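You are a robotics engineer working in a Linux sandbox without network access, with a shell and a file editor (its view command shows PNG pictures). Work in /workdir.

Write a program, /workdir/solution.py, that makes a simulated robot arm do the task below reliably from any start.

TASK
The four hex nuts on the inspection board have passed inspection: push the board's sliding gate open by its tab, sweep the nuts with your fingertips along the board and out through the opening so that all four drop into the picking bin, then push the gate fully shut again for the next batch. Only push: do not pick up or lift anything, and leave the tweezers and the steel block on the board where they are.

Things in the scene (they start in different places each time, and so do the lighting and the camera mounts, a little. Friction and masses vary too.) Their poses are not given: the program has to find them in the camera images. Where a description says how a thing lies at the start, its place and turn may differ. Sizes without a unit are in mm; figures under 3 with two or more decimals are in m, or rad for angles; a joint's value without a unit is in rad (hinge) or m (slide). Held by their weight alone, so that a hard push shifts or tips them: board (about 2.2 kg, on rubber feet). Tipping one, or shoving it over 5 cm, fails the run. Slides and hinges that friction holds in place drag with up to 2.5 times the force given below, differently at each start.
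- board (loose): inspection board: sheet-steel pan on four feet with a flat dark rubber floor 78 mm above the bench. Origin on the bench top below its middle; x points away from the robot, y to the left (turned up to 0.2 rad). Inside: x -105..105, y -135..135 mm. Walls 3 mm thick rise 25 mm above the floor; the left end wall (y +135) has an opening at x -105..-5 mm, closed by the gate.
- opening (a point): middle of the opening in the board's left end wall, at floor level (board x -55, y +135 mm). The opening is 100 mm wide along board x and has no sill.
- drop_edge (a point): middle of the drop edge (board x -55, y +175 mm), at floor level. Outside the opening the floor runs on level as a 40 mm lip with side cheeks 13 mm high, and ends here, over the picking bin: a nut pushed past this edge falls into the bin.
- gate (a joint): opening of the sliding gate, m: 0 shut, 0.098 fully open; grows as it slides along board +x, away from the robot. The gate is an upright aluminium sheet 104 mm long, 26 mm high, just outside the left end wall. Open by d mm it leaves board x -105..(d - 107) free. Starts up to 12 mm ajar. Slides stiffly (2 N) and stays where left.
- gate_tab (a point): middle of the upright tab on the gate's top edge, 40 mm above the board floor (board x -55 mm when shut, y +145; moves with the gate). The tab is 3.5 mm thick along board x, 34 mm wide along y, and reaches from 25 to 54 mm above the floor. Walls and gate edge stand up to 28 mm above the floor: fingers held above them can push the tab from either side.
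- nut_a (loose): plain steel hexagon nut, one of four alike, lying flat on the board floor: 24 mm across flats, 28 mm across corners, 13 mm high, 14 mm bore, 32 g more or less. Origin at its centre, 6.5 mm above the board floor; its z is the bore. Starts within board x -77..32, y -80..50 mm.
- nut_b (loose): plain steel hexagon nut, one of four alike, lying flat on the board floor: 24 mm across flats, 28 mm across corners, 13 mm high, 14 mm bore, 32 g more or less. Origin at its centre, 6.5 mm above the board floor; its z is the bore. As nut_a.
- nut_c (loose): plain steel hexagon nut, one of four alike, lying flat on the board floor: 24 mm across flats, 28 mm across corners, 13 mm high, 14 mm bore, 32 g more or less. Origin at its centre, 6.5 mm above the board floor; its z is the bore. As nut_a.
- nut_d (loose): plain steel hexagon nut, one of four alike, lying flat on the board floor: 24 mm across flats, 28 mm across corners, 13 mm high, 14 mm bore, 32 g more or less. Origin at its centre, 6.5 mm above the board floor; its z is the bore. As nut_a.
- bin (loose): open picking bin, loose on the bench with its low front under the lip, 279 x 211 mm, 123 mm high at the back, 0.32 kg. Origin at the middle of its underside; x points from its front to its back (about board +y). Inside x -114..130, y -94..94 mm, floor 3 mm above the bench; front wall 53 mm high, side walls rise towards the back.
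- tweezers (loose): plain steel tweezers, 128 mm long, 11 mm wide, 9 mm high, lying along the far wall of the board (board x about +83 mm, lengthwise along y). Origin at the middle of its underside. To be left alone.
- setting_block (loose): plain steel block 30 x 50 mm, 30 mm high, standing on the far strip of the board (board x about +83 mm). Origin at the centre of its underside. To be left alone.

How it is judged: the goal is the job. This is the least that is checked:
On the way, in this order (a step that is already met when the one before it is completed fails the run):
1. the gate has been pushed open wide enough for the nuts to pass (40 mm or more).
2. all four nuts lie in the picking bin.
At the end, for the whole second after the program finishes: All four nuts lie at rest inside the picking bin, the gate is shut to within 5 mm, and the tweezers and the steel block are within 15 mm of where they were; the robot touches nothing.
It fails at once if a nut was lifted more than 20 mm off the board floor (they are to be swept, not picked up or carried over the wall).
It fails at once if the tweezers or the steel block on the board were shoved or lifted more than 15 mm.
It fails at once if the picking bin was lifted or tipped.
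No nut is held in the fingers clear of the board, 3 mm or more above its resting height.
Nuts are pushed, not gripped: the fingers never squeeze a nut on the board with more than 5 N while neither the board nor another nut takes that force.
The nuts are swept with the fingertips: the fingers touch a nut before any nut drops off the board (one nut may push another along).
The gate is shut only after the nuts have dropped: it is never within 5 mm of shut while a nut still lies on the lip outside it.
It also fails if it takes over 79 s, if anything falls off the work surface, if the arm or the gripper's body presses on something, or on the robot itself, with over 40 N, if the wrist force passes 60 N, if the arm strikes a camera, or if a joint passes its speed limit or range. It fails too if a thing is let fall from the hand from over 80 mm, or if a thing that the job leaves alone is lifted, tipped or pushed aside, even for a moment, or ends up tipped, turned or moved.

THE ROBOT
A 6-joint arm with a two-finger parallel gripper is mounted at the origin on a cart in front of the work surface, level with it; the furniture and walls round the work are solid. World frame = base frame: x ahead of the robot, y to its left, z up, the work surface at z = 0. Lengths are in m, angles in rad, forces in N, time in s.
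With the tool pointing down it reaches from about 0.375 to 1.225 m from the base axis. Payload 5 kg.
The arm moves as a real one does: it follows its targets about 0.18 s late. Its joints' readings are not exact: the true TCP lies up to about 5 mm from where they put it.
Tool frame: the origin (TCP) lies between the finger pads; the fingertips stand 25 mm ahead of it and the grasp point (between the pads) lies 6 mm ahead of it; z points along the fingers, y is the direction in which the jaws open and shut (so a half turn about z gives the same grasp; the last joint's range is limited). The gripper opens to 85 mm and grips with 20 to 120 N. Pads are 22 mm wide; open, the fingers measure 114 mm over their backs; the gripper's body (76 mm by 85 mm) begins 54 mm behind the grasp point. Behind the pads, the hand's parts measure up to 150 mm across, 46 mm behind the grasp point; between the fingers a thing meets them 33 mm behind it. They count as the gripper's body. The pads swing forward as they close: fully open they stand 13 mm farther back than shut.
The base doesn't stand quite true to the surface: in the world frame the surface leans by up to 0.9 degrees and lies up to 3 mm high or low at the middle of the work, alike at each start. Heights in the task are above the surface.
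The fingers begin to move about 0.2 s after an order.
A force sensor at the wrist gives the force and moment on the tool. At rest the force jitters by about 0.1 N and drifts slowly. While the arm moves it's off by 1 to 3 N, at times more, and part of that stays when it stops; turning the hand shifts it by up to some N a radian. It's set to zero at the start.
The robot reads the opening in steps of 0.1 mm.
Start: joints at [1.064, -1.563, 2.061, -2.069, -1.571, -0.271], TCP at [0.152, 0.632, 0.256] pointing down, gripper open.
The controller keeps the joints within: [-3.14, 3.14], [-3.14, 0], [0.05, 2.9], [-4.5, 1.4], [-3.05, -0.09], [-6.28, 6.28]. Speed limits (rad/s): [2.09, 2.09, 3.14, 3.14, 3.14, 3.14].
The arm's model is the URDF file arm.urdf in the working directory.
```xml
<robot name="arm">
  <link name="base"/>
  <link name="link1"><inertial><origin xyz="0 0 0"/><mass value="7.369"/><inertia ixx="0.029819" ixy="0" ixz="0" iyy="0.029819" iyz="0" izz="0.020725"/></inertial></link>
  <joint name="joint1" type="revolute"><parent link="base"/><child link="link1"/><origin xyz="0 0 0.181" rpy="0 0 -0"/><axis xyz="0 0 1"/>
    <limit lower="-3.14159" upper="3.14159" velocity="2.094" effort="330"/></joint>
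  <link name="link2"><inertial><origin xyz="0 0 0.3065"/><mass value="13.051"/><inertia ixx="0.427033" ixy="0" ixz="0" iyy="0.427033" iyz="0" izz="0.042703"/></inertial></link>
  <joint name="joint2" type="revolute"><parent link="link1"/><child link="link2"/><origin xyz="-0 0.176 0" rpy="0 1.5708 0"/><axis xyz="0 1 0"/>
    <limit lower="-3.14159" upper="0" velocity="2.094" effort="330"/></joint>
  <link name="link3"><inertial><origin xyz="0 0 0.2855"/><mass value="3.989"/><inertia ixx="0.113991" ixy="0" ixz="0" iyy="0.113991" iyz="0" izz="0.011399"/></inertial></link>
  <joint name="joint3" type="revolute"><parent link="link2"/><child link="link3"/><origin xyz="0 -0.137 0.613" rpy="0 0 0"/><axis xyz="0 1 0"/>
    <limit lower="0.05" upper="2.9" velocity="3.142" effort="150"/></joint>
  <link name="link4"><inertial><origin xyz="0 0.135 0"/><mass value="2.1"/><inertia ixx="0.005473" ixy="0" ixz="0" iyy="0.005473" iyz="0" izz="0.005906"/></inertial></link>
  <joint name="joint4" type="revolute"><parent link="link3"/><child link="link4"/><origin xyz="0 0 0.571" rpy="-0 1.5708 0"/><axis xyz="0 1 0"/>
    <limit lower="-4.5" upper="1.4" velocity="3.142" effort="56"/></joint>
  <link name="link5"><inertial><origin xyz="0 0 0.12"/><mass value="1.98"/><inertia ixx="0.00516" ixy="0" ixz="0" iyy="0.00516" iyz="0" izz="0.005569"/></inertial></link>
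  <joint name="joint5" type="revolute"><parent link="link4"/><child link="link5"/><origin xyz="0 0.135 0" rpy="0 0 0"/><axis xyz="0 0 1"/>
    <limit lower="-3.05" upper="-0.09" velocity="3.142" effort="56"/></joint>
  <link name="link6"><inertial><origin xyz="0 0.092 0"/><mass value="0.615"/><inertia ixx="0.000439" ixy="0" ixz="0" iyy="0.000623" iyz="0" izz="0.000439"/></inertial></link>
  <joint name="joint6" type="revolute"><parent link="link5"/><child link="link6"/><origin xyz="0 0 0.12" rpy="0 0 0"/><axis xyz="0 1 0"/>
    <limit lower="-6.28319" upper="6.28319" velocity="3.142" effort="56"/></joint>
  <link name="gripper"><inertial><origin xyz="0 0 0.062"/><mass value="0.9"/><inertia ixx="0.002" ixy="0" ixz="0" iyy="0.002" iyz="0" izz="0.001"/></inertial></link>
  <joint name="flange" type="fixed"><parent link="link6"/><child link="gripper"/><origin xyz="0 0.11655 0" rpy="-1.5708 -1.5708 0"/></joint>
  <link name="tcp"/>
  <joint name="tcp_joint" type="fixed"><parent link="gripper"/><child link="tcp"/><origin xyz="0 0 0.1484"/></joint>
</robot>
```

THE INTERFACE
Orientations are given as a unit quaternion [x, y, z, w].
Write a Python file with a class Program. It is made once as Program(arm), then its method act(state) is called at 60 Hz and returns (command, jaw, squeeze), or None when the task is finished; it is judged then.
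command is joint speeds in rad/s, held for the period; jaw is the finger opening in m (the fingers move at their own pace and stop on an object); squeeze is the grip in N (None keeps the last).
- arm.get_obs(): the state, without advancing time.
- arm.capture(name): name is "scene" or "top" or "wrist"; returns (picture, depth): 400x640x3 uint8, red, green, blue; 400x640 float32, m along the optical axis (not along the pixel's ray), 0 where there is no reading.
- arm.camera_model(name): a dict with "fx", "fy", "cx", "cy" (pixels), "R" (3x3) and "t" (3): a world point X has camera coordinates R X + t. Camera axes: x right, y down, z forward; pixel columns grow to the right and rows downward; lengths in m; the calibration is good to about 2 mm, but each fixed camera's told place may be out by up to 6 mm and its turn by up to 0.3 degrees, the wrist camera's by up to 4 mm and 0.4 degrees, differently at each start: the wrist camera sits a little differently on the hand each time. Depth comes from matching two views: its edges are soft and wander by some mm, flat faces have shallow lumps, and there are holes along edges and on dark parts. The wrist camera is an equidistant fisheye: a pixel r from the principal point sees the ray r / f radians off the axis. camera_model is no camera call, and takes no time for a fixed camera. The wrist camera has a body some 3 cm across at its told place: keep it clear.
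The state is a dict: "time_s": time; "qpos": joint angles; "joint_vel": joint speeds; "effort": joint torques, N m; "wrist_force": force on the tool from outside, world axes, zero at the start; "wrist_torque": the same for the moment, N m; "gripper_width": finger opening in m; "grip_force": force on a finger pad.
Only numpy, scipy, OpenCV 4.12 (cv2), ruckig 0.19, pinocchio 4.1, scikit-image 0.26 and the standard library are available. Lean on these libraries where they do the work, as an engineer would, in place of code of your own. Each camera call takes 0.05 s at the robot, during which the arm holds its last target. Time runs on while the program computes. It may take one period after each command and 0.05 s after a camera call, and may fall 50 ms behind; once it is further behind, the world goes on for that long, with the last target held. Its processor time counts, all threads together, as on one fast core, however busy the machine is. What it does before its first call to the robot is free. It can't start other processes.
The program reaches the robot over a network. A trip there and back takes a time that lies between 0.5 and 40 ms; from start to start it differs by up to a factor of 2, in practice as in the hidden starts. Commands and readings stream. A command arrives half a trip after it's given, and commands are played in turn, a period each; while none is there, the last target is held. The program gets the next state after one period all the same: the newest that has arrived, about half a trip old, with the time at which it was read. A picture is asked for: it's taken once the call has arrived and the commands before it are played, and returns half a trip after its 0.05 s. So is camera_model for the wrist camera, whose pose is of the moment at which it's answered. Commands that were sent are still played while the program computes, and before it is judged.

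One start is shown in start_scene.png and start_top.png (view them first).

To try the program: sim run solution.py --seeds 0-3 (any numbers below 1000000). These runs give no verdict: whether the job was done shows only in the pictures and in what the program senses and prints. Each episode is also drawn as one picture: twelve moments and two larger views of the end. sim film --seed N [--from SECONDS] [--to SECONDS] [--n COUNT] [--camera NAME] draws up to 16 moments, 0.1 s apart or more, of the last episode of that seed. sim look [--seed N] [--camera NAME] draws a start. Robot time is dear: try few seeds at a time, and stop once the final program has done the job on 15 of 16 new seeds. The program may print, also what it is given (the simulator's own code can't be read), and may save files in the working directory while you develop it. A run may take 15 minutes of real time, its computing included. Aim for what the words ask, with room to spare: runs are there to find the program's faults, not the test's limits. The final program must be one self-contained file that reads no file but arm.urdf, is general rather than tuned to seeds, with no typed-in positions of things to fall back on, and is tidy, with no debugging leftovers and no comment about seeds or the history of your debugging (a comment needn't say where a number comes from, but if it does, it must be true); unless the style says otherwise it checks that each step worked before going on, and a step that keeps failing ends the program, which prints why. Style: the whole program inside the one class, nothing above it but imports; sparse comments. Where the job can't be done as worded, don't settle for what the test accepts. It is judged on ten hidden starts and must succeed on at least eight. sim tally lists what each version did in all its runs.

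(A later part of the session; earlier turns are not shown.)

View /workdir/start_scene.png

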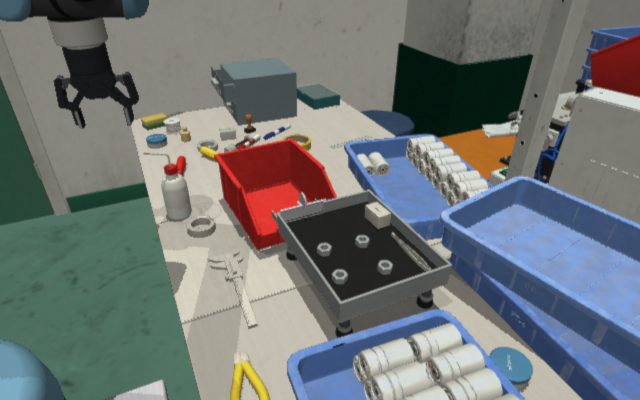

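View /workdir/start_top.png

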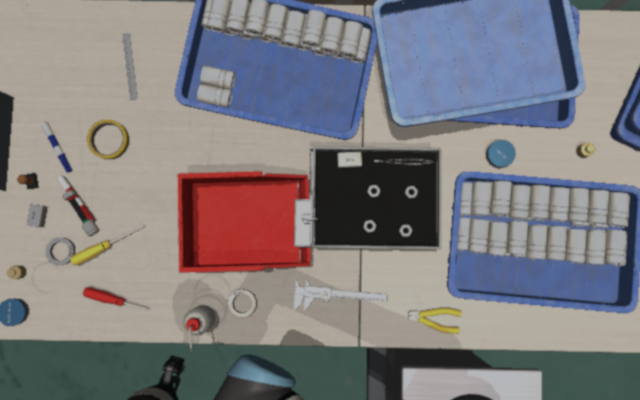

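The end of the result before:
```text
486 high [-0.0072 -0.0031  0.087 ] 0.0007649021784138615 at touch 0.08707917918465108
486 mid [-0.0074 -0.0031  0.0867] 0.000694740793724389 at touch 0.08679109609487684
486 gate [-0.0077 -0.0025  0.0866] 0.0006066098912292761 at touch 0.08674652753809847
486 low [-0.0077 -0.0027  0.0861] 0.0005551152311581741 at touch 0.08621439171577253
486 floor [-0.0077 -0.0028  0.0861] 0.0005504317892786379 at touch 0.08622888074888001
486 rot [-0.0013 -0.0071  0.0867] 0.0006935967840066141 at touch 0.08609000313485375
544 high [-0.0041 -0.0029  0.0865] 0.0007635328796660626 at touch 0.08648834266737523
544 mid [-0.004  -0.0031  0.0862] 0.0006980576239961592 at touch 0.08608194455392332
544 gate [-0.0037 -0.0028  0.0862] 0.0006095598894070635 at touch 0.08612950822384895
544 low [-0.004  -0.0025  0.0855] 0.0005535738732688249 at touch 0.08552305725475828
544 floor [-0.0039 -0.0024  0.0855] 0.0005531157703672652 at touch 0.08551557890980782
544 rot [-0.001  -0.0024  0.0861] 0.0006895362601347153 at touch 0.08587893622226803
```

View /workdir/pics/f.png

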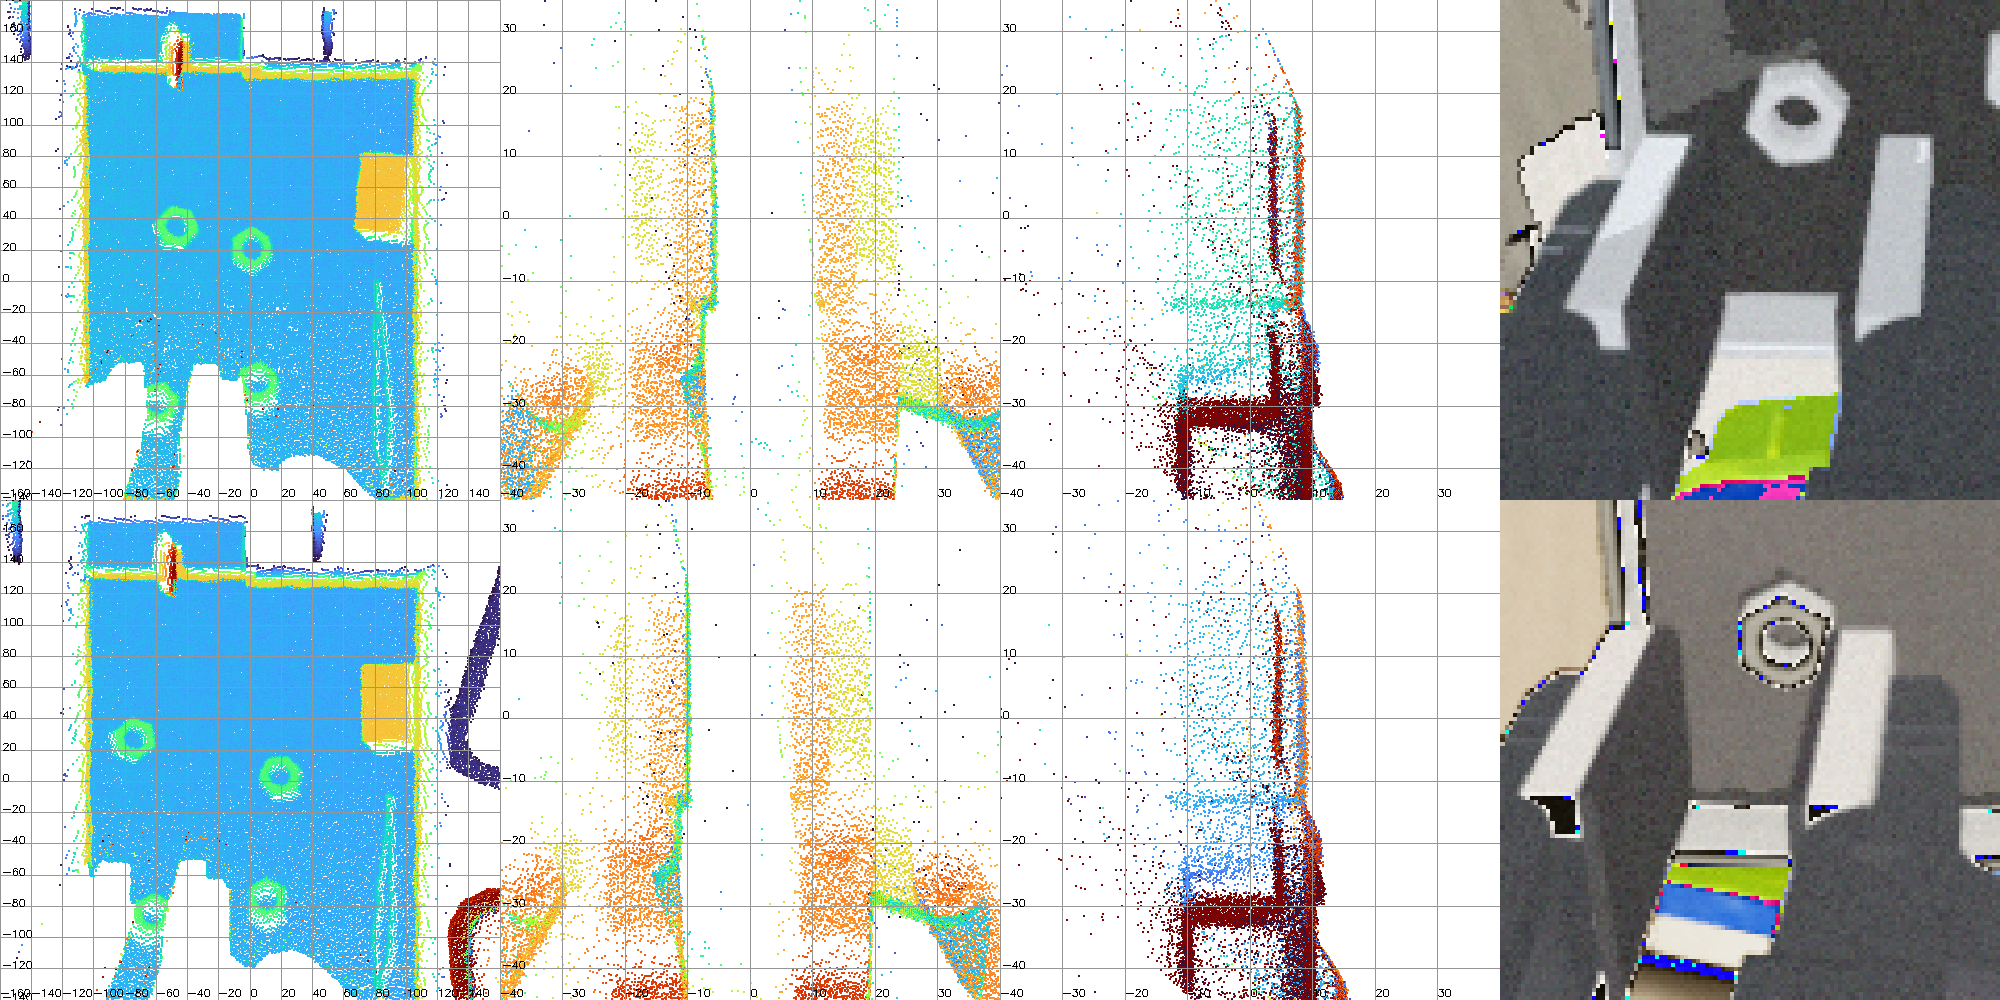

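```bash
cd /workdir; cat > solution.py <<'E'
import itertools

import cv2
import numpy as np
import pinocchio as pin
import ruckig
from scipy import ndimage
from scipy.interpolate import CubicSpline
from scipy.optimize import least_squares


class Program:
    """Opens the gate, sweeps the nuts into the bin one at a time and shuts the gate.

    A hand pose is (x, y, z, turn) in the board frame: the point between the fingertips, with z
    above the board floor, and the turn of the camera side of the hand away from board +y.
    """

    DT = 1 / 60
    HAND_DOWN = np.array([[0.0, 1, 0], [1, 0, 0], [0, 0, -1]])
    TIP = 0.025
    PAD_HALF_WIDTH = 0.011
    FINGER_THICKNESS = 0.013
    CRADLE_GAP = 0.016          # narrower than a nut, which rides on the edges of both pads
    CRADLE_REACH = 0.0205       # from the hand's axis to the centre of a cradled nut
    SQUEEZE = 20.0

    FLOOR_HEIGHT = 0.078
    HALF_X, HALF_Y, WALL = 0.105, 0.135, 0.003
    OPENING_END, DROP_EDGE = -0.005, 0.175
    TAB_X, TAB_Y, TAB_HALF = -0.055, 0.145, 0.00175
    FAR_STRIP = 0.066
    NUT_RADIUS, NUT_COUNT = 0.014, 4

    GATE_OPEN = 0.092
    SWEEP_Z, TAB_Z, CLEAR_Z = 0.005, 0.035, 0.070
    SURVEY_POSE = (-0.03, 0.015, 0.27, 0.0)
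    BIN_POSE = (-0.055, 0.20, 0.12, 0.0)

    CELL = 0.001
    MAP_CORNER = np.array([-0.15, -0.18])
    MAP_SHAPE = (300, 400)

    def __init__(self, arm):
        self.arm = arm
        self.model = pin.buildModelFromUrdf("arm.urdf")
        self.data = self.model.createData()
        self.tcp = self.model.getFrameId("tcp")
        self.state = arm.get_obs()
        self.q = np.array(self.state["qpos"])
        self.jaw = self.CRADLE_GAP
        self.board = None
        self.camera_shift = np.zeros(3)
        self.gate = 0.0
        self.nuts = []
        self.obstacles = None
        self.steps = self.run()

    def act(self, state):
        self.state = state
        speeds = next(self.steps, None)
        if speeds is None:
            return None
        speeds = speeds / max(1.0, np.max(np.abs(speeds) / (0.8 * self.model.velocityLimit)))
        self.q = self.q + speeds * self.DT
        return speeds, self.jaw, self.SQUEEZE

    # The job

    def run(self):
        try:
            self.locate_board()
            yield from self.move(self.SURVEY_POSE)
            yield from self.calibrate_camera()
            yield from self.survey()
            if len(self.nuts) != self.NUT_COUNT:
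                raise RuntimeError(f"{len(self.nuts)} nuts seen on the board")
            yield from self.touch_floor()
            yield from self.open_gate()
            yield from self.clear_board()
            yield from self.check_bin()
            yield from self.shut_gate()
            print(f"Done: nuts in the bin, gate at {self.gate * 1000:.1f} mm.")
        except RuntimeError as error:
            print(f"Stopped: {error}.")
            if self.board is not None:
                yield from self.lift()
                yield from self.wait(0.4)

    def touch_floor(self):
        """Corrects the camera's height by one slow touch on the empty floor before the gate."""
        x, y = self.TAB_X - 0.015, self.HALF_Y - 0.035
        yield from self.move((x, y, self.CLEAR_Z, 0))
        yield from self.move((x, y, 0.008, 0), speed=0.15)
        yield from self.wait(0.3)
        contact = yield from self.move((x, y, -0.008, 0), speed=0.005, limit=1.5)
        if contact is None:
            raise RuntimeError("the board floor was not felt where it was seen")
        self.board.translation += self.board.rotation[:, 2] * contact[2]
        self.camera_shift[2] -= contact[2]
        yield from self.move((x, y, self.TAB_Z, 0), speed=0.15)

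    def open_gate(self):
        reach = self.FINGER_THICKNESS + self.TAB_HALF
        for _ in range(3):
            yield from self.stand_by_tab(-1)
            end = (self.TAB_X + self.GATE_OPEN - reach, self.TAB_Y, self.TAB_Z, 0)
            yield from self.move(end, speed=0.06, limit=11.0)
            yield from self.leave_tab(-1)
            if self.gate > self.GATE_OPEN - 0.012:
                return
        raise RuntimeError(f"the gate opens only {self.gate * 1000:.0f} mm")

    def shut_gate(self):
        shut = self.TAB_X + self.FINGER_THICKNESS + self.TAB_HALF
        for _ in range(3):
            yield from self.stand_by_tab(1)
            yield from self.move((shut + 0.006, self.TAB_Y, self.TAB_Z, 0), speed=0.06, limit=11.0)
            yield from self.wait(0.2)
            yield from self.move((shut - 0.005, self.TAB_Y, self.TAB_Z, 0), speed=0.005, limit=3.0)
            yield from self.leave_tab(1)
            if self.gate < 0.003:
                return
        raise RuntimeError(f"the gate stays {self.gate * 1000:.0f} mm open")

    def stand_by_tab(self, side):
        self.jaw = 0.0
        x = self.TAB_X + self.gate + side * (self.FINGER_THICKNESS + self.TAB_HALF + 0.010)
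        if self.hand_pose(self.q)[2] > self.CLEAR_Z:
            yield from self.move((x, self.TAB_Y, self.CLEAR_Z, 0))
        yield from self.move((x, self.TAB_Y, self.TAB_Z, 0), speed=0.1)
        yield from self.wait(0.2)

    def leave_tab(self, side):
        yield from self.move(self.hand_pose(self.q) + (side * 0.006, 0, 0, 0), speed=0.06)
        yield from self.lift()
        self.jaw = self.CRADLE_GAP
        yield from self.survey()

    def clear_board(self):
        for _ in range(self.NUT_COUNT + 3):
            yield from self.sweep(self.plan_sweep())
            yield from self.survey()
            if not self.nuts:
                return
        raise RuntimeError(f"{len(self.nuts)} nut(s) will not leave the board")

    def sweep(self, path):
        x, y, _, turn = path[0]
        yield from self.move((x, y, self.CLEAR_Z, turn))
        yield from self.move((x, y, 0.017, turn), speed=0.15)
        yield from self.wait(0.1)
        contact = yield from self.move(path[0], speed=0.018, limit=4.0)
        if contact is None:
            yield from self.follow(path, speed=0.08, accel=0.15, limit=8.0)
        self.jaw = self.CRADLE_GAP + 0.004
        yield from self.wait(0.2)
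        yield from self.lift()
        self.jaw = self.CRADLE_GAP

    def check_bin(self):
        yield from self.move(self.BIN_POSE)
        yield from self.wait(0.4)
        self.cloud()

    # Sweep planning

    def plan_sweep(self):
        """Returns the hand poses of the best Bezier curve from any nut to beyond the drop edge."""
        turn0, exit_x, turn1, lead0, lead1 = np.array(list(itertools.product(
            np.radians(np.arange(-90, 91, 10)), np.arange(-0.080, -0.034, 0.0075),
            np.radians([-15, 0, 15]), (0.2, 0.4), (0.3, 0.5)))).T
        u = np.linspace(0, 1, 40)[:, None]
        weights = np.hstack([(1 - u) ** 3, 3 * u * (1 - u) ** 2, 3 * u ** 2 * (1 - u), u ** 3])
        slopes = np.hstack([(1 - u) ** 2, 2 * u * (1 - u), u ** 2])
        end = np.column_stack([exit_x, np.full_like(exit_x, self.DROP_EDGE + 0.016)])
        room = ndimage.distance_transform_edt(~self.obstacles) * self.CELL

        best_score, best_path = -np.inf, None
        for index, nut in enumerate(self.nuts):
            span = np.linalg.norm(end - nut, axis=1, keepdims=True)
            control = np.stack([np.broadcast_to(nut, end.shape),
                                nut + self.ahead(turn0) * span * lead0[:, None],
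                                end - self.ahead(turn1) * span * lead1[:, None], end], axis=1)
            centre, tangent = weights @ control, slopes @ np.diff(control, axis=1)
            turn = np.arctan2(-tangent[..., 0], tangent[..., 1])
            step = np.linalg.norm(np.diff(centre, axis=1), axis=2)
            bend = (np.abs(np.diff(turn, axis=1)) / step).max(axis=1)
            gentle = bend < 1 / 0.02
            if not gentle.any():
                continue
            centre, turn, bend = centre[gentle], turn[gentle], bend[gentle]

            # The hand comes down a little behind the nut and runs up to it in a straight line.
            run_up = np.array([0.011, 0.007, 0.0035])[:, None] * self.ahead(turn[:, :1])
            centre = np.concatenate([nut - run_up, centre], axis=1)
            turn = np.concatenate([np.repeat(turn[:, :1], 3, axis=1), turn], axis=1)
            hand = centre - self.CRADLE_REACH * self.ahead(turn)
            across = 0.011 * self.ahead(turn + np.pi / 2)
            discs = np.stack([hand - across, hand + across, centre], axis=2)
            radii = np.array([0.0125, 0.0125, self.NUT_RADIUS])

            fixed = room[self.cells(discs)] - radii
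            loose = np.full_like(fixed, np.inf)
            for other in self.nuts[:index] + self.nuts[index + 1:]:
                gap = np.linalg.norm(discs - other, axis=3) - radii - self.NUT_RADIUS
                loose = np.minimum(loose, gap)
            # Other nuts may be brushed on the way, but not landed on.
            needed = np.minimum(fixed[:, :, :2].min(axis=(1, 2)), loose[:, 0, :2].min(axis=1))
            wanted = np.minimum(fixed, loose).min(axis=(1, 2))
            score = (np.minimum(needed, 0.012) + np.minimum(wanted, 0.012) - 2e-4 * bend
                     - 0.001 * np.abs(turn).max(axis=1) - 0.02 * span[gentle, 0])
            score[needed < 0.002] = -np.inf
            k = np.argmax(score)
            if score[k] > best_score:
                best_score = score[k]
                best_path = np.column_stack([hand[k], np.full(len(hand[k]), self.SWEEP_Z), turn[k]])
        if best_path is None:
            raise RuntimeError("there is no room for the fingers behind any nut")
        return best_path

    @staticmethod
    def ahead(turn):
        return np.stack([-np.sin(turn), np.cos(turn)], axis=-1)

    def cells(self, xy):
        ij = np.rint((xy - self.MAP_CORNER) / self.CELL).astype(int)
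        ij = np.clip(ij, 0, np.array(self.MAP_SHAPE) - 1)
        return ij[..., 0], ij[..., 1]

    # Perception

    def locate_board(self):
        """Rough board pose: the dark rectangle of the floor's size in the top picture."""
        camera = self.arm.camera_model("top")
        rotation = np.array(camera["R"])
        eye = -rotation.T @ camera["t"]
        brightness = self.arm.capture("top")[0].max(axis=2)
        best_error, best = 40.0, None
        for level in range(30, 111, 16):
            dark = cv2.morphologyEx(np.uint8(brightness < level), cv2.MORPH_OPEN, np.ones((3, 3)))
            for outline in cv2.findContours(dark, cv2.RETR_EXTERNAL, cv2.CHAIN_APPROX_SIMPLE)[0]:
                if cv2.contourArea(outline) < 3000:
                    continue
                rays = (outline[:, 0] - (camera["cx"], camera["cy"])) / (camera["fx"], camera["fy"])
                rays = np.column_stack([rays, np.ones(len(rays))]) @ rotation
                points = eye + rays * (self.FLOOR_HEIGHT - eye[2]) / rays[:, 2:]
                box = cv2.minAreaRect(np.float32(points[:, :2] * 1000))
                error = np.abs(np.sort(box[1]) - 2000 * np.array([self.HALF_X, self.HALF_Y])).sum()
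                if error < best_error:
                    best_error, best = error, box
        if best is None:
            raise RuntimeError("the board was not found in the top picture")
        yaw = np.radians((best[2] + 45) % 90 - 45)
        origin = np.array([best[0][0] / 1000, best[0][1] / 1000, self.FLOOR_HEIGHT])
        self.board = pin.SE3(pin.rpy.rpyToMatrix(0, 0, yaw), origin)

    def cloud(self):
        """Wrist picture, depth, and the world point of every pixel."""
        picture, depth = self.arm.capture("wrist")
        camera = self.arm.camera_model("wrist")
        rows, columns = np.indices(depth.shape)
        a, b = (columns - camera["cx"]) / camera["fx"], (rows - camera["cy"]) / camera["fy"]
        angle = np.maximum(np.hypot(a, b), 1e-9)
        scale = depth * np.tan(angle) / angle
        points = (np.dstack([a * scale, b * scale, depth]) - camera["t"]) @ np.array(camera["R"])
        return picture, depth, points + self.tool(self.q).rotation @ self.camera_shift

    @staticmethod
    def into(frame, points):
        return (points - frame.translation) @ frame.rotation

    def calibrate_camera(self):
        """Finds the wrist camera's sideways offset from where it sees the finger pads."""
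        yield from self.wait(0.4)
        _, depth, points = self.cloud()
        x, y, z = self.into(self.tool(self.q), points[(depth > 0) & (depth < 0.2)]).T
        half_gap = self.state["gripper_width"] / 2
        pad = np.abs(z - 0.004) < 0.009
        inner_face = pad & (np.abs(x + 0.004) < 0.005) & (np.abs(y + half_gap) < 0.007)
        if inner_face.sum() < 30:
            raise RuntimeError("the wrist camera does not see the finger pads")
        shift_y = -half_gap - np.median(y[inner_face])
        edge = pad & (np.abs(np.abs(y + shift_y) - half_gap - 0.0035) < 0.0015)
        self.camera_shift[:2] = self.PAD_HALF_WIDTH - np.median(x[edge]), shift_y

    def survey(self):
        """Looks down on the board and updates its pose, the gate, the nuts and the obstacles."""
        yield from self.move(self.SURVEY_POSE)
        yield from self.wait(0.35)
        _, depth, points = self.cloud()
        on_hand = cv2.dilate(np.uint8((depth > 0) & (depth < 0.22)), np.ones((7, 7)))
        points = points[(depth > 0) & (on_hand == 0)]
        near = np.abs(self.into(self.board, points)) < (0.135, 0.20, 0.08)
        points = points[near.all(axis=1)]
        self.fit_floor(points)
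        self.fit_walls(points)
        points = self.into(self.board, points)
        self.measure_gate(points)
        self.map_board(points)

    def fit_floor(self, points):
        points = self.into(self.board, points[::5])
        points = points[(np.abs(points) < (0.09, 0.12, 0.03)).all(axis=1)]
        if len(points) < 1000:
            raise RuntimeError("the wrist camera does not see the board floor")
        basis = np.column_stack([points[:, :2], np.ones(len(points))])
        plane = np.array([0, 0, np.median(points[:, 2])])
        for band in (0.005, 0.003, 0.002):
            flat = np.abs(points[:, 2] - basis @ plane) < band
            plane = np.linalg.lstsq(basis[flat], points[flat, 2], rcond=None)[0]
        tilt = pin.exp3(np.array([plane[1], -plane[0], 0]))
        self.board = self.board * pin.SE3(tilt, np.array([0, 0, plane[2]]))

    def fit_walls(self, points):
        x, y, z = self.into(self.board, points).T
        rim = (z > 0.018) & (z < 0.027)
        sides = rim & (np.abs(np.abs(x) - self.HALF_X) < 0.02) & (np.abs(y) < self.HALF_Y - 0.025)
        end = rim & (np.abs(y - self.HALF_Y) < 0.02) & (x > 0.015) & (x < self.HALF_X - 0.02)

        def misfit(p):
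            return np.concatenate([
                np.abs(x[sides] - p[0] + p[2] * y[sides]) - self.HALF_X - self.WALL / 2,
                y[end] - p[1] - p[2] * x[end] - self.HALF_Y - self.WALL / 2])

        pose = np.zeros(3)
        for scale in (0.008, 0.002):
            pose = least_squares(misfit, pose, loss="cauchy", f_scale=scale, x_scale=(1, 1, 10)).x
        if np.sum(np.abs(misfit(pose)) < 0.003) < 300:
            raise RuntimeError("the board's walls were not recognised")
        self.board = self.board * pin.SE3(pin.rpy.rpyToMatrix(0, 0, pose[2]), np.append(pose[:2], 0))

    def measure_gate(self, points):
        x, y, z = points.T
        tab = (z > 0.040) & (z < 0.060) & (np.abs(y - self.TAB_Y) < 0.018) & (np.abs(x) < 0.075)
        if tab.sum() < 10:
            raise RuntimeError("the gate's tab was not seen")
        self.gate = np.median(x[tab]) - self.TAB_X

    def map_board(self, points):
        def count(selected):
            grid = np.zeros(self.MAP_SHAPE, np.float32)
            np.add.at(grid, self.cells(points[selected, :2]), 1)
            return grid

        x, y = np.indices(self.MAP_SHAPE) * self.CELL + self.MAP_CORNER[:, None, None]
        pan = (np.abs(x) < self.HALF_X) & (np.abs(y) < self.HALF_Y)
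        way_out = (x > -self.HALF_X) & (x < self.OPENING_END) & (y > 0)
        gate = (x > self.gate - 0.107) & (np.abs(y - self.HALF_Y - 0.005) < 0.004)
        free = ((pan & (x < self.FAR_STRIP)) | way_out) & ~gate

        z = points[:, 2]
        seen = count(z < 0.06)
        radius = np.hypot(*np.mgrid[-13:14, -13:14]) * self.CELL
        ring = np.float32((radius > 0.007) & (radius < 0.013))
        tops = count((z > 0.008) & (z < 0.018))
        match = cv2.filter2D(tops, -1, ring) / np.maximum(cv2.filter2D(seen, -1, ring), 100)
        match = cv2.GaussianBlur(match, (0, 0), 1.5)
        match[ndimage.distance_transform_edt(pan | way_out) * self.CELL < 0.009] = 0
        match[y > self.DROP_EDGE + 0.005] = 0

        raised = cv2.blur(count((z > 0.005) & (z < 0.06)), (3, 3)) > 0.5 * cv2.blur(seen, (3, 3)) + 0.1
        self.nuts = []
        while match.max() > 0.55:
            peak = np.unravel_index(np.argmax(match), match.shape)
            self.nuts.append(np.array([x[peak], y[peak]]))
            distance = np.hypot(x - x[peak], y - y[peak])
            match[distance < 0.021] = 0
            raised[distance < 0.020] = False
        self.obstacles = ~free | (raised & (x > self.FAR_STRIP - 0.015))

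    # Motion

    def tool(self, q):
        pin.framesForwardKinematics(self.model, self.data, q)
        return self.data.oMf[self.tcp].copy()

    def hand_pose(self, q):
        tool = self.board.actInv(self.tool(q))
        turn = np.arctan2(-tool.rotation[0, 0], tool.rotation[1, 0])
        return np.append(tool.translation - (0, 0, self.TIP), turn)

    def speeds_to(self, pose):
        rotation = pin.rpy.rpyToMatrix(0, 0, pose[3]) @ self.HAND_DOWN
        goal = self.board * pin.SE3(rotation, pose[:3] + (0, 0, self.TIP))
        tool = self.tool(self.q)
        twist = np.concatenate([goal.translation - tool.translation,
                                0.3 * pin.log3(goal.rotation @ tool.rotation.T)])
        jacobian = pin.computeFrameJacobian(self.model, self.data, self.q, self.tcp,
                                            pin.LOCAL_WORLD_ALIGNED)
        return np.linalg.solve(jacobian, twist) / self.DT

    def wait(self, seconds):
        for _ in range(round(seconds / self.DT)):
            yield np.zeros(6)

    def lift(self):
        x, y, z, turn = self.hand_pose(self.q)
        yield from self.move((x, y, max(z, self.CLEAR_Z), turn))

    def move(self, pose, speed=0.45, limit=np.inf):
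        return (yield from self.follow(np.array([self.hand_pose(self.q), pose]), speed, 1.5, limit))

    def follow(self, path, speed, accel, limit):
        """Runs along the poses. If the wrist force changes by more than limit, backs off and
        returns the pose at which that was felt."""
        steps = np.diff(path, axis=0) * (1, 1, 1, speed / 1.5)
        length = np.append(0, np.cumsum(np.linalg.norm(steps, axis=1)))
        if length[-1] < 1e-4:
            return None
        curve = CubicSpline(length, path)
        request, timing = ruckig.InputParameter(1), ruckig.Trajectory(1)
        request.target_position = [length[-1]]
        request.max_velocity, request.max_acceleration, request.max_jerk = [speed], [accel], [12.0]
        ruckig.Ruckig(1).calculate(request, timing)

        rest = np.array(self.state["wrist_force"])
        for t in np.arange(self.DT, timing.duration + self.DT, self.DT):
            done = timing.at_time(min(t, timing.duration))[0][0]
            yield self.speeds_to(curve(done))
            if np.linalg.norm(self.state["wrist_force"] - rest) > limit:
                contact = self.hand_pose(np.array(self.state["qpos"]))
                back = curve(max(0.0, done - 0.2 * speed - 0.001))
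                for pose in np.linspace(curve(done), back, 5)[1:]:
                    yield self.speeds_to(pose)
                return contact
        return None
E
cat > dev/tail.py <<'E'


import pickle, os
_P = Program
class Program(_P):
    def __init__(s, arm):
        s.log=[]; s.shots=[]; s.paths=[]; s.phase=''
        super().__init__(arm)
    def P(s,*a): print(f"{s.state['time_s']:5.1f}",*a)
    def act(s,st):
        r=super().act(st)
        if s.board is not None: s.log.append(np.r_[st['time_s'],s.hand_pose(np.array(st['qpos'])),st['wrist_force']@s.board.rotation,st['gripper_width'],st['grip_force']])
        if r is None:
            top=s.arm.capture('top')[0]
            tag=f"{s.first[0]*1000:.0f}_{s.first[1]*1000:.0f}"; print('tag',tag)
            pickle.dump((s.shots,np.array(s.log),s.paths),open(f"/workdir/data/r_{tag}.pkl","wb"))
        return r
    def locate_board(s):
        super().locate_board(); s.first=s.board.translation.copy()
    def cloud(s):
        r=super().cloud(); s.shots.append((s.state['time_s'],r[0],r[1],r[2],s.board.homogeneous.copy())); return r
    def survey(s):
        yield from super().survey()
        s.P('board',np.round(s.board.translation*1000,1),np.round(pin.rpy.matrixToRpy(s.board.rotation)[2],4),'gate %.1f'%(s.gate*1000),[tuple(int(round(v*1000)) for v in n) for n in s.nuts])
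    def touch_floor(s):
        yield from super().touch_floor(); s.P('shift',np.round(s.camera_shift*1000,1))
    def plan_sweep(s):
        p=super().plan_sweep(); s.paths.append((p,list(s.nuts),s.obstacles)); return p
    def follow(s,path,speed,accel,limit):
        n=len(s.log)
        r=yield from super().follow(path,speed,accel,limit)
        if limit<99 and (r is not None or speed>.05):
            F=np.array(s.log[n:])[:,5:8]; s.P('  v',speed,'dF %.1f'%np.linalg.norm(F-F[0],axis=1).max(),'grip %.1f'%np.array(s.log[n:])[:,9].max(),'turn %.0f..%.0f'%(np.degrees(path[:,3].min()),np.degrees(path[:,3].max())),'' if r is None else f'CONTACT {np.round(r*1000,1)}')
        return r
E
cat > dev/go.sh <<'E'
cd /workdir; cat solution.py dev/tail.py > dev/dbg.py; sim run dev/dbg.py --seeds $1
E
sh dev/go.sh 0-1
```

```text
seed 0: stopped at 52.18 s: the program stopped with an error, or used up its computing time (52.18 s, 0.55 s of it while the program computed)
  peaks (forces smoothed over 0.04 s; joint_speed as a share of its limit): {'wrist_N': 7.35, 'joint_speed': 0.4}
  printed:
    Traceback (most recent call last):
      File "/workdir/dev/dbg.py", line 443, in act
        pickle.dump((s.shots,np.array(s.log),s.paths),open(f"/workdir/data/r_{tag}.pkl","wb"))
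        ~~~~~~~~~~~^^^^^^^^^^^^^^^^^^^^^^^^^^^^^^^^^^^^^^^^^^^^^^^^^^^^^^^^^^^^^^^^^^^^^^^^^^^
    OSError: [Errno 27] File too large
      2.4 board [483.2 264.1  87.1] -0.1952 gate 11.0 [(5, -61), (-60, -74), (1, 26), (-47, 40)]
      6.6   v 0.005 dF 8.5 grip 3.8 turn -0..0 CONTACT [-70.  100.   -2.1  -0. ]
      7.1 shift [ 3.1 -2.   2.1]
      9.6   v 0.06 dF 5.7 grip 2.2 turn -0..0 
     11.6 board [483.1 263.4  85.1] -0.1958 gate 89.1 [(-47, 41), (2, 27), (-60, -74), (5, -61)]
     16.7   v 0.08 dF 1.2 grip 0.2 turn -0..15 
     18.9 board [483.1 262.9  85.1] -0.1963 gate 88.5 [(1, 27), (-60, -73), (5, -60)]
     24.5   v 0.08 dF 1.7 grip 0.1 turn 15..31 
     26.6 board [483.1 263.4  85.1] -0.197 gate 88.9 [(-60, -74), (5, -60)]
     33.1   v 0.08 dF 1.3 grip 0.1 turn -1..-0 
     35.3 board [483.1 263.2  85.1] -0.1957 gate 88.8 [(5, -60)]
     41.8   v 0.08 dF 1.4 grip 0.2 turn 15..20 
     44.0 board [483.1 263.1  85. ] -0.1974 gate 88.9 []
     48.6   v 0.06 dF 5.2 grip 2.2 turn 0..0 
     50.0   v 0.005 dF 4.0 grip 3.3 turn 0..0 CONTACT [-38.7 144.9  35.   -0.2]
     52.1 board [483.  263.3  85.1] -0.1956 gate 1.2 []
    Done: nuts in the bin, gate at 1.2 mm.
    tag 487_266
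seed 1: stopped at 53.89 s: the program stopped with an error, or used up its computing time (53.89 s, 0.53 s of it while the program computed)
  peaks (forces smoothed over 0.04 s; joint_speed as a share of its limit): {'wrist_N': 9.76, 'joint_speed': 0.38}
  printed:
    Traceback (most recent call last):
      File "/workdir/dev/dbg.py", line 443, in act
        pickle.dump((s.shots,np.array(s.log),s.paths),open(f"/workdir/data/r_{tag}.pkl","wb"))
        ~~~~~~~~~~~^^^^^^^^^^^^^^^^^^^^^^^^^^^^^^^^^^^^^^^^^^^^^^^^^^^^^^^^^^^^^^^^^^^^^^^^^^^
    OSError: [Errno 27] File too large
      2.6 board [548.1 247.2  86.6] 0.1265 gate 4.4 [(18, 14), (9, -67), (-63, -77), (-76, 37)]
      6.8   v 0.005 dF 12.4 grip 5.4 turn 0..0 CONTACT [-70.  100.   -1.8  -0. ]
      7.2 shift [2.6 2.1 1.8]
      9.8   v 0.06 dF 6.4 grip 2.5 turn 0..0 
     11.9 board [548.2 246.2  84.9] 0.129 gate 89.5 [(-64, -76), (18, 14), (10, -66), (-77, 37)]
     17.8   v 0.08 dF 1.9 grip 0.1 turn -0..39 
     19.9 board [548.1 246.3  84.9] 0.1284 gate 89.6 [(-64, -76), (10, -66), (-76, 37)]
     26.6   v 0.08 dF 1.1 grip 0.2 turn 10..22 
     28.7 board [548.1 245.9  84.9] 0.1305 gate 90.3 [(-64, -76), (-76, 37)]
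     33.8   v 0.08 dF 1.4 grip 0.2 turn -2..-0 
     35.9 board [548.2 246.1  84.9] 0.131 gate 90.1 [(-64, -76)]
     42.5   v 0.08 dF 1.3 grip 0.1 turn -0..0 
     44.6 board [548.2 246.   84.9] 0.1304 gate 90.1 []
     49.3   v 0.06 dF 6.8 grip 2.4 turn 0..0 
     53.8 board [545.  246.9  85. ] 0.1483 gate 1.4 []
    Done: nuts in the bin, gate at 1.4 mm.
    tag 544_254
seed 0 drawn, picture: /workdir/pics/film_10_0.png
seed 1 drawn, picture: /workdir/pics/film_10_1.png
2 run
```

```bash
cd /workdir; rm data/r_*; sed -i 's/r\[0\],r\[1\],r\[2\],s.board.homogeneous.copy()/r[0],r[1].astype("f2"),s.into(s.board,r[2]).astype("f2")/' dev/tail.py; sh dev/go.sh 1-2
cat > dev/v4.py <<'E'
import pickle,glob,numpy as np,cv2,sys
np.set_printoptions(precision=1,suppress=True,linewidth=150)
for f in sorted(glob.glob('data/r_*')):
    S,L,P=pickle.load(open(f,'rb'));print(f)
    k=(abs(L[:,3]-.035)<.002)&(abs(L[:,2]-.145)<.002)
    A=L[k]; 
    for r in np.r_[A[A[:,0]<20][::12],A[A[:,0]>20][::6]]: print('%.2f x %.1f'%(r[0],r[1]*1000),r[5:8],'w %.1f g %.1f'%(r[8]*1000,r[9]))
E
python3 dev/v4.py
```

View /workdir/pics/film_10_1.png

```text
seed 1: ran (55.24 s, 0.58 s of it while the program computed)
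  peaks (forces smoothed over 0.04 s; joint_speed as a share of its limit): {'wrist_N': 9.76, 'joint_speed': 0.38}
  printed:
      2.6 board [548.1 247.2  86.6] 0.1265 gate 4.4 [(18, 14), (9, -67), (-63, -77), (-76, 37)]
      6.8   v 0.005 dF 12.4 grip 5.4 turn 0..0 CONTACT [-70.  100.   -1.8  -0. ]
      7.2 shift [2.6 2.1 1.8]
      9.8   v 0.06 dF 6.4 grip 2.5 turn 0..0 
     11.9 board [548.2 246.2  84.9] 0.129 gate 89.5 [(-64, -76), (18, 14), (10, -66), (-77, 37)]
     17.8   v 0.08 dF 1.9 grip 0.1 turn -0..39 
     19.9 board [548.1 246.3  84.9] 0.1284 gate 89.6 [(-64, -76), (10, -66), (-76, 37)]
     26.6   v 0.08 dF 1.1 grip 0.2 turn 10..22 
     28.7 board [548.1 245.9  84.9] 0.1305 gate 90.3 [(-64, -76), (-76, 37)]
     33.8   v 0.08 dF 1.4 grip 0.2 turn -2..-0 
     35.9 board [548.2 246.1  84.9] 0.131 gate 90.1 [(-64, -76)]
     42.5   v 0.08 dF 1.3 grip 0.1 turn -0..0 
     44.6 board [548.2 246.   84.9] 0.1304 gate 90.1 []
     49.3   v 0.06 dF 6.8 grip 2.4 turn 0..0 
     53.8 board [545.  246.9  85. ] 0.1483 gate 1.4 []
    Done: nuts in the bin, gate at 1.4 mm.
    tag 544_254
seed 2: ran (54.31 s, 0.68 s of it while the program computed)
  peaks (forces smoothed over 0.04 s; joint_speed as a share of its limit): {'wrist_N': 10.43, 'joint_speed': 0.42}
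  printed:
      2.4 board [464.5 243.6  85.5] -0.1795 gate 7.4 [(17, -55), (-56, 28), (-55, -72), (15, 18)]
      6.2   v 0.005 dF 12.7 grip 5.7 turn 0..0 CONTACT [-70.  100.   -0.1   0. ]
      6.7 shift [ 3.9 -1.1  0.1]
      9.2   v 0.06 dF 7.0 grip 2.4 turn 0..0 
     11.3 board [464.4 243.3  85.5] -0.1784 gate 90.9 [(-55, -72), (15, 17), (-56, 28), (17, -55)]
     16.6   v 0.08 dF 1.6 grip 0.1 turn -0..1 
     18.7 board [464.2 243.   85.5] -0.178 gate 91.2 [(-55, -72), (15, 18), (17, -54)]
     24.5   v 0.08 dF 1.8 grip 0.1 turn 15..34 
     26.6 board [464.3 243.3  85.5] -0.177 gate 91.4 [(-55, -72), (17, -55)]
     33.1   v 0.08 dF 1.4 grip 0.1 turn -0..1 
     35.2 board [464.3 242.8  85.6] -0.1775 gate 91.2 [(17, -54)]
     41.8   v 0.08 dF 1.2 grip 0.1 turn 15..23 
     43.9 board [464.3 242.8  85.5] -0.1775 gate 91.4 []
     48.7   v 0.06 dF 7.4 grip 2.4 turn 0..0 
     50.8   v 0.005 dF 5.6 grip 4.6 turn 0..0 CONTACT [-42.  144.9  35.3  -0.3]
     52.8 board [464.2 243.5  85.6] -0.1748 gate 0.6 []
    Done: nuts in the bin, gate at 0.6 mm.
    tag 467_247
seed 1 drawn, picture: /workdir/pics/film_12_1.png
seed 2 drawn, picture: /workdir/pics/film_12_2.png
2 run
data/r_467_247.pkl
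7.47 x -72.2 [ 0.   0.1 -0.1] w 0.0 g 0.0
7.67 x -71.8 [-0.3 -0.1 -0.1] w 0.0 g 0.0
7.87 x -64.3 [-6.  -0.3  1.8] w -0.0 g 2.4
8.07 x -53.2 [-5.2  1.3  2.3] w -0.0 g 2.4
8.27 x -41.3 [-5.2  2.1  0.3] w -0.0 g 2.4
8.47 x -29.3 [-4.1  3.3 -0.6] w -0.0 g 2.4
8.67 x -17.4 [-4.6  4.7 -1.4] w -0.0 g 2.4
8.87 x -5.4 [-4.9  4.6 -1.2] w -0.0 g 2.4
9.07 x 6.5 [-4.8  4.1 -2. ] w -0.0 g 2.4
9.27 x 17.6 [-4.1  4.  -2.4] w -0.0 g 2.3
9.47 x 19.6 [ 0.4 -0.1  0.2] w -0.0 g 0.0
9.67 x 16.8 [-0.   0.1 -0.3] w 0.0 g 0.0
46.89 x 61.0 [ 0.4 -0.2 -0. ] w 0.0 g 0.0
46.99 x 61.1 [ 0.3 -0.3 -0.1] w 0.0 g 0.0
47.09 x 60.8 [ 0.5 -0.3 -0.1] w 0.0 g 0.0
47.19 x 58.4 [ 0.3 -0.4 -0.4] w 0.0 g 0.0
47.29 x 53.9 [ 0.3 -0.2 -0.1] w 0.0 g 0.0
47.39 x 48.6 [ 5.  -0.6 -2.9] w -0.0 g 2.3
47.49 x 42.9 [ 4.4 -0.9 -1.9] w -0.0 g 2.4
47.59 x 37.0 [ 4.6 -1.9 -1.3] w -0.0 g 2.4
47.69 x 31.0 [ 4.9 -1.8 -0.8] w -0.0 g 2.4
47.79 x 25.1 [ 4.5 -2.7 -0.9] w -0.0 g 2.4
47.89 x 19.1 [ 5.  -2.7  0. ] w -0.0 g 2.4
47.99 x 13.1 [ 5.1 -4.2  0.2] w -0.0 g 2.4
48.09 x 7.1 [ 5.2 -4.7  1.1] w -0.0 g 2.4
48.19 x 1.2 [ 5.  -5.1  1.1] w -0.0 g 2.4
48.29 x -4.8 [ 4.8 -4.1  1.5] w -0.0 g 2.4
48.39 x -10.8 [ 5.3 -5.   1.7] w -0.0 g 2.4
48.49 x -16.8 [ 5.  -5.   2.5] w -0.0 g 2.4
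48.59 x -22.8 [ 5.4 -5.   1.6] w -0.0 g 2.4
48.69 x -28.4 [ 4.5 -3.6  1.8] w -0.0 g 2.4
48.79 x -31.7 [ 4.4 -4.2  2.2] w -0.0 g 2.3
48.89 x -33.0 [ 4.5 -4.2  2.3] w -0.0 g 2.3
48.99 x -33.5 [ 4.5 -4.1  2.4] w -0.0 g 2.3
49.09 x -33.9 [ 4.4 -4.3  2.5] w -0.0 g 2.3
49.19 x -34.4 [ 4.6 -4.2  2.4] w -0.0 g 2.3
49.29 x -34.9 [ 4.7 -4.2  2.1] w -0.0 g 2.3
49.39 x -35.4 [ 4.7 -4.4  2.2] w -0.0 g 2.3
49.49 x -35.9 [ 4.8 -4.5  2. ] w -0.0 g 2.3
49.59 x -36.4 [ 4.9 -4.   2.3] w -0.0 g 2.3
49.69 x -36.9 [ 4.8 -4.   2.3] w -0.0 g 2.3
49.79 x -37.4 [ 4.7 -4.1  2.2] w -0.0 g 2.3
49.89 x -37.9 [ 5.  -4.3  2.2] w -0.0 g 2.3
49.99 x -38.4 [ 4.7 -4.1  2.6] w -0.0 g 2.3
50.09 x -38.9 [ 4.9 -4.4  2.4] w -0.0 g 2.3
50.19 x -39.3 [ 4.7 -4.4  2.5] w -0.0 g 2.3
50.29 x -39.8 [ 4.6 -4.3  2.7] w -0.0 g 2.3
50.39 x -40.4 [ 4.6 -4.   2.9] w -0.0 g 2.3
50.49 x -40.9 [ 4.7 -4.   2.5] w -0.0 g 2.3
50.59 x -41.4 [ 4.9 -4.1  2.7] w -0.0 g 2.3
50.69 x -41.8 [ 6.2 -4.4  2.2] w -0.0 g 3.0
50.79 x -42.1 [ 8.1 -4.1  0.1] w -0.0 g 3.9
50.89 x -41.7 [ 3.1 -2.1  1.6] w -0.0 g 1.4
50.99 x -40.6 [-0.2  0.2  0.1] w -0.0 g 0.0
51.09 x -38.0 [ 0.2  0.3 -0.3] w 0.0 g 0.0
51.19 x -36.4 [-0.2  0.3 -0.6] w 0.0 g 0.0
data/r_544_254.pkl
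8.02 x -75.1 [0.8 0.7 0.4] w 0.0 g 0.0
8.22 x -75.0 [ 0.4  0.8 -0.1] w 0.0 g 0.0
8.42 x -68.0 [0.5 0.7 0.3] w 0.0 g 0.0
8.62 x -57.0 [-4.3  1.   3. ] w -0.0 g 2.4
8.82 x -45.1 [-4.4  0.6  3.3] w -0.0 g 2.4
9.02 x -33.1 [-4.3  1.1  2.5] w -0.0 g 2.4
9.22 x -21.2 [-4.1  2.2  3.3] w -0.0 g 2.4
9.42 x -9.2 [-4.4  2.7  2.4] w -0.0 g 2.4
9.62 x 2.8 [-4.5  3.2  2.9] w -0.0 g 2.4
9.82 x 14.7 [-3.8  3.5  2.8] w -0.0 g 2.4
10.02 x 20.4 [-3.5  4.1  2. ] w -0.0 g 2.2
10.22 x 17.4 [ 1.   0.2 -0.2] w 0.0 g 0.0
47.52 x 59.8 [0.8 0.5 0.3] w 0.0 g 0.0
47.62 x 59.8 [0.9 0.2 0.3] w 0.0 g 0.0
47.72 x 59.5 [1.4 0.5 0.3] w 0.0 g 0.0
47.82 x 57.1 [1.4 0.1 0.4] w 0.0 g 0.0
47.92 x 52.6 [0.8 0.6 0.2] w 0.0 g 0.0
48.02 x 47.4 [ 6.   1.  -2.5] w -0.0 g 2.4
48.12 x 41.6 [ 5.5  0.3 -2.8] w -0.0 g 2.4
48.22 x 35.7 [ 6.4  0.6 -3.2] w -0.0 g 2.4
48.32 x 29.7 [ 5.5  0.4 -3. ] w -0.0 g 2.4
48.42 x 23.7 [ 5.4  0.6 -3.1] w -0.0 g 2.4
48.52 x 17.7 [ 5.7  0.4 -3. ] w -0.0 g 2.4
48.62 x 11.7 [ 5.1  0.  -3.6] w -0.0 g 2.4
48.72 x 5.7 [ 5.4 -0.  -3.5] w -0.0 g 2.4
48.82 x -0.3 [ 5.5  0.2 -3.4] w -0.0 g 2.4
48.92 x -6.3 [ 5.7 -0.  -3.1] w -0.0 g 2.4
49.02 x -12.3 [ 5.7 -0.5 -3.4] w -0.0 g 2.4
49.12 x -18.3 [ 5.9 -0.5 -3.5] w -0.0 g 2.4
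49.22 x -24.3 [ 5.7 -0.1 -3.4] w -0.0 g 2.4
49.32 x -29.5 [ 5.2 -0.7 -3.5] w -0.0 g 2.3
49.42 x -32.3 [ 5.1 -0.8 -3.6] w -0.0 g 2.3
49.52 x -33.4 [ 5.2 -0.9 -3.2] w -0.0 g 2.3
49.62 x -33.9 [ 5.3 -0.5 -3.1] w -0.0 g 2.3
49.72 x -34.3 [ 5.3 -0.7 -2.9] w -0.0 g 2.3
49.82 x -34.7 [ 5.2 -0.5 -2.8] w -0.0 g 2.3
49.92 x -35.2 [ 5.3 -0.7 -2.8] w -0.0 g 2.3
50.02 x -35.7 [ 5.2 -0.5 -3. ] w -0.0 g 2.3
50.12 x -36.2 [ 5.  -0.7 -3. ] w -0.0 g 2.3
50.22 x -36.7 [ 5.2 -0.6 -3. ] w -0.0 g 2.3
50.32 x -37.2 [ 5.1 -0.4 -2.9] w -0.0 g 2.3
50.42 x -37.7 [ 5.3 -0.6 -2.6] w -0.0 g 2.3
50.52 x -38.2 [ 5.1 -0.6 -2.5] w -0.0 g 2.3
50.62 x -38.7 [ 5.3 -0.8 -2.6] w -0.0 g 2.3
50.72 x -39.2 [ 6.2 -0.7 -3.8] w -0.0 g 2.8
50.82 x -39.6 [ 6.8 -1.1 -3.8] w -0.0 g 2.9
50.92 x -40.1 [ 7.  -1.1 -3.7] w -0.0 g 3.0
51.02 x -40.6 [ 7.  -1.2 -3.6] w -0.0 g 3.0
51.12 x -41.1 [ 6.9 -1.  -4.2] w -0.0 g 3.0
51.22 x -41.6 [ 7.  -1.2 -4.2] w -0.0 g 3.0
51.32 x -42.1 [ 7.  -1.2 -3.9] w -0.0 g 3.0
51.42 x -42.6 [ 7.  -1.2 -4.1] w -0.0 g 3.0
51.52 x -43.1 [ 6.6 -1.4 -4.1] w -0.0 g 3.0
51.62 x -43.6 [ 6.6 -1.2 -4.1] w -0.0 g 3.0
51.72 x -44.1 [ 6.9 -1.3 -4.2] w -0.0 g 3.0
51.82 x -44.5 [ 6.8 -1.4 -4.1] w -0.0 g 3.0
51.92 x -44.1 [0.6 0.4 0.4] w -0.0 g 0.1
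52.02 x -42.1 [0.4 0.2 0.3] w 0.0 g 0.0
52.12 x -40.4 [ 0.7  0.1 -0. ] w 0.0 g 0.0
```

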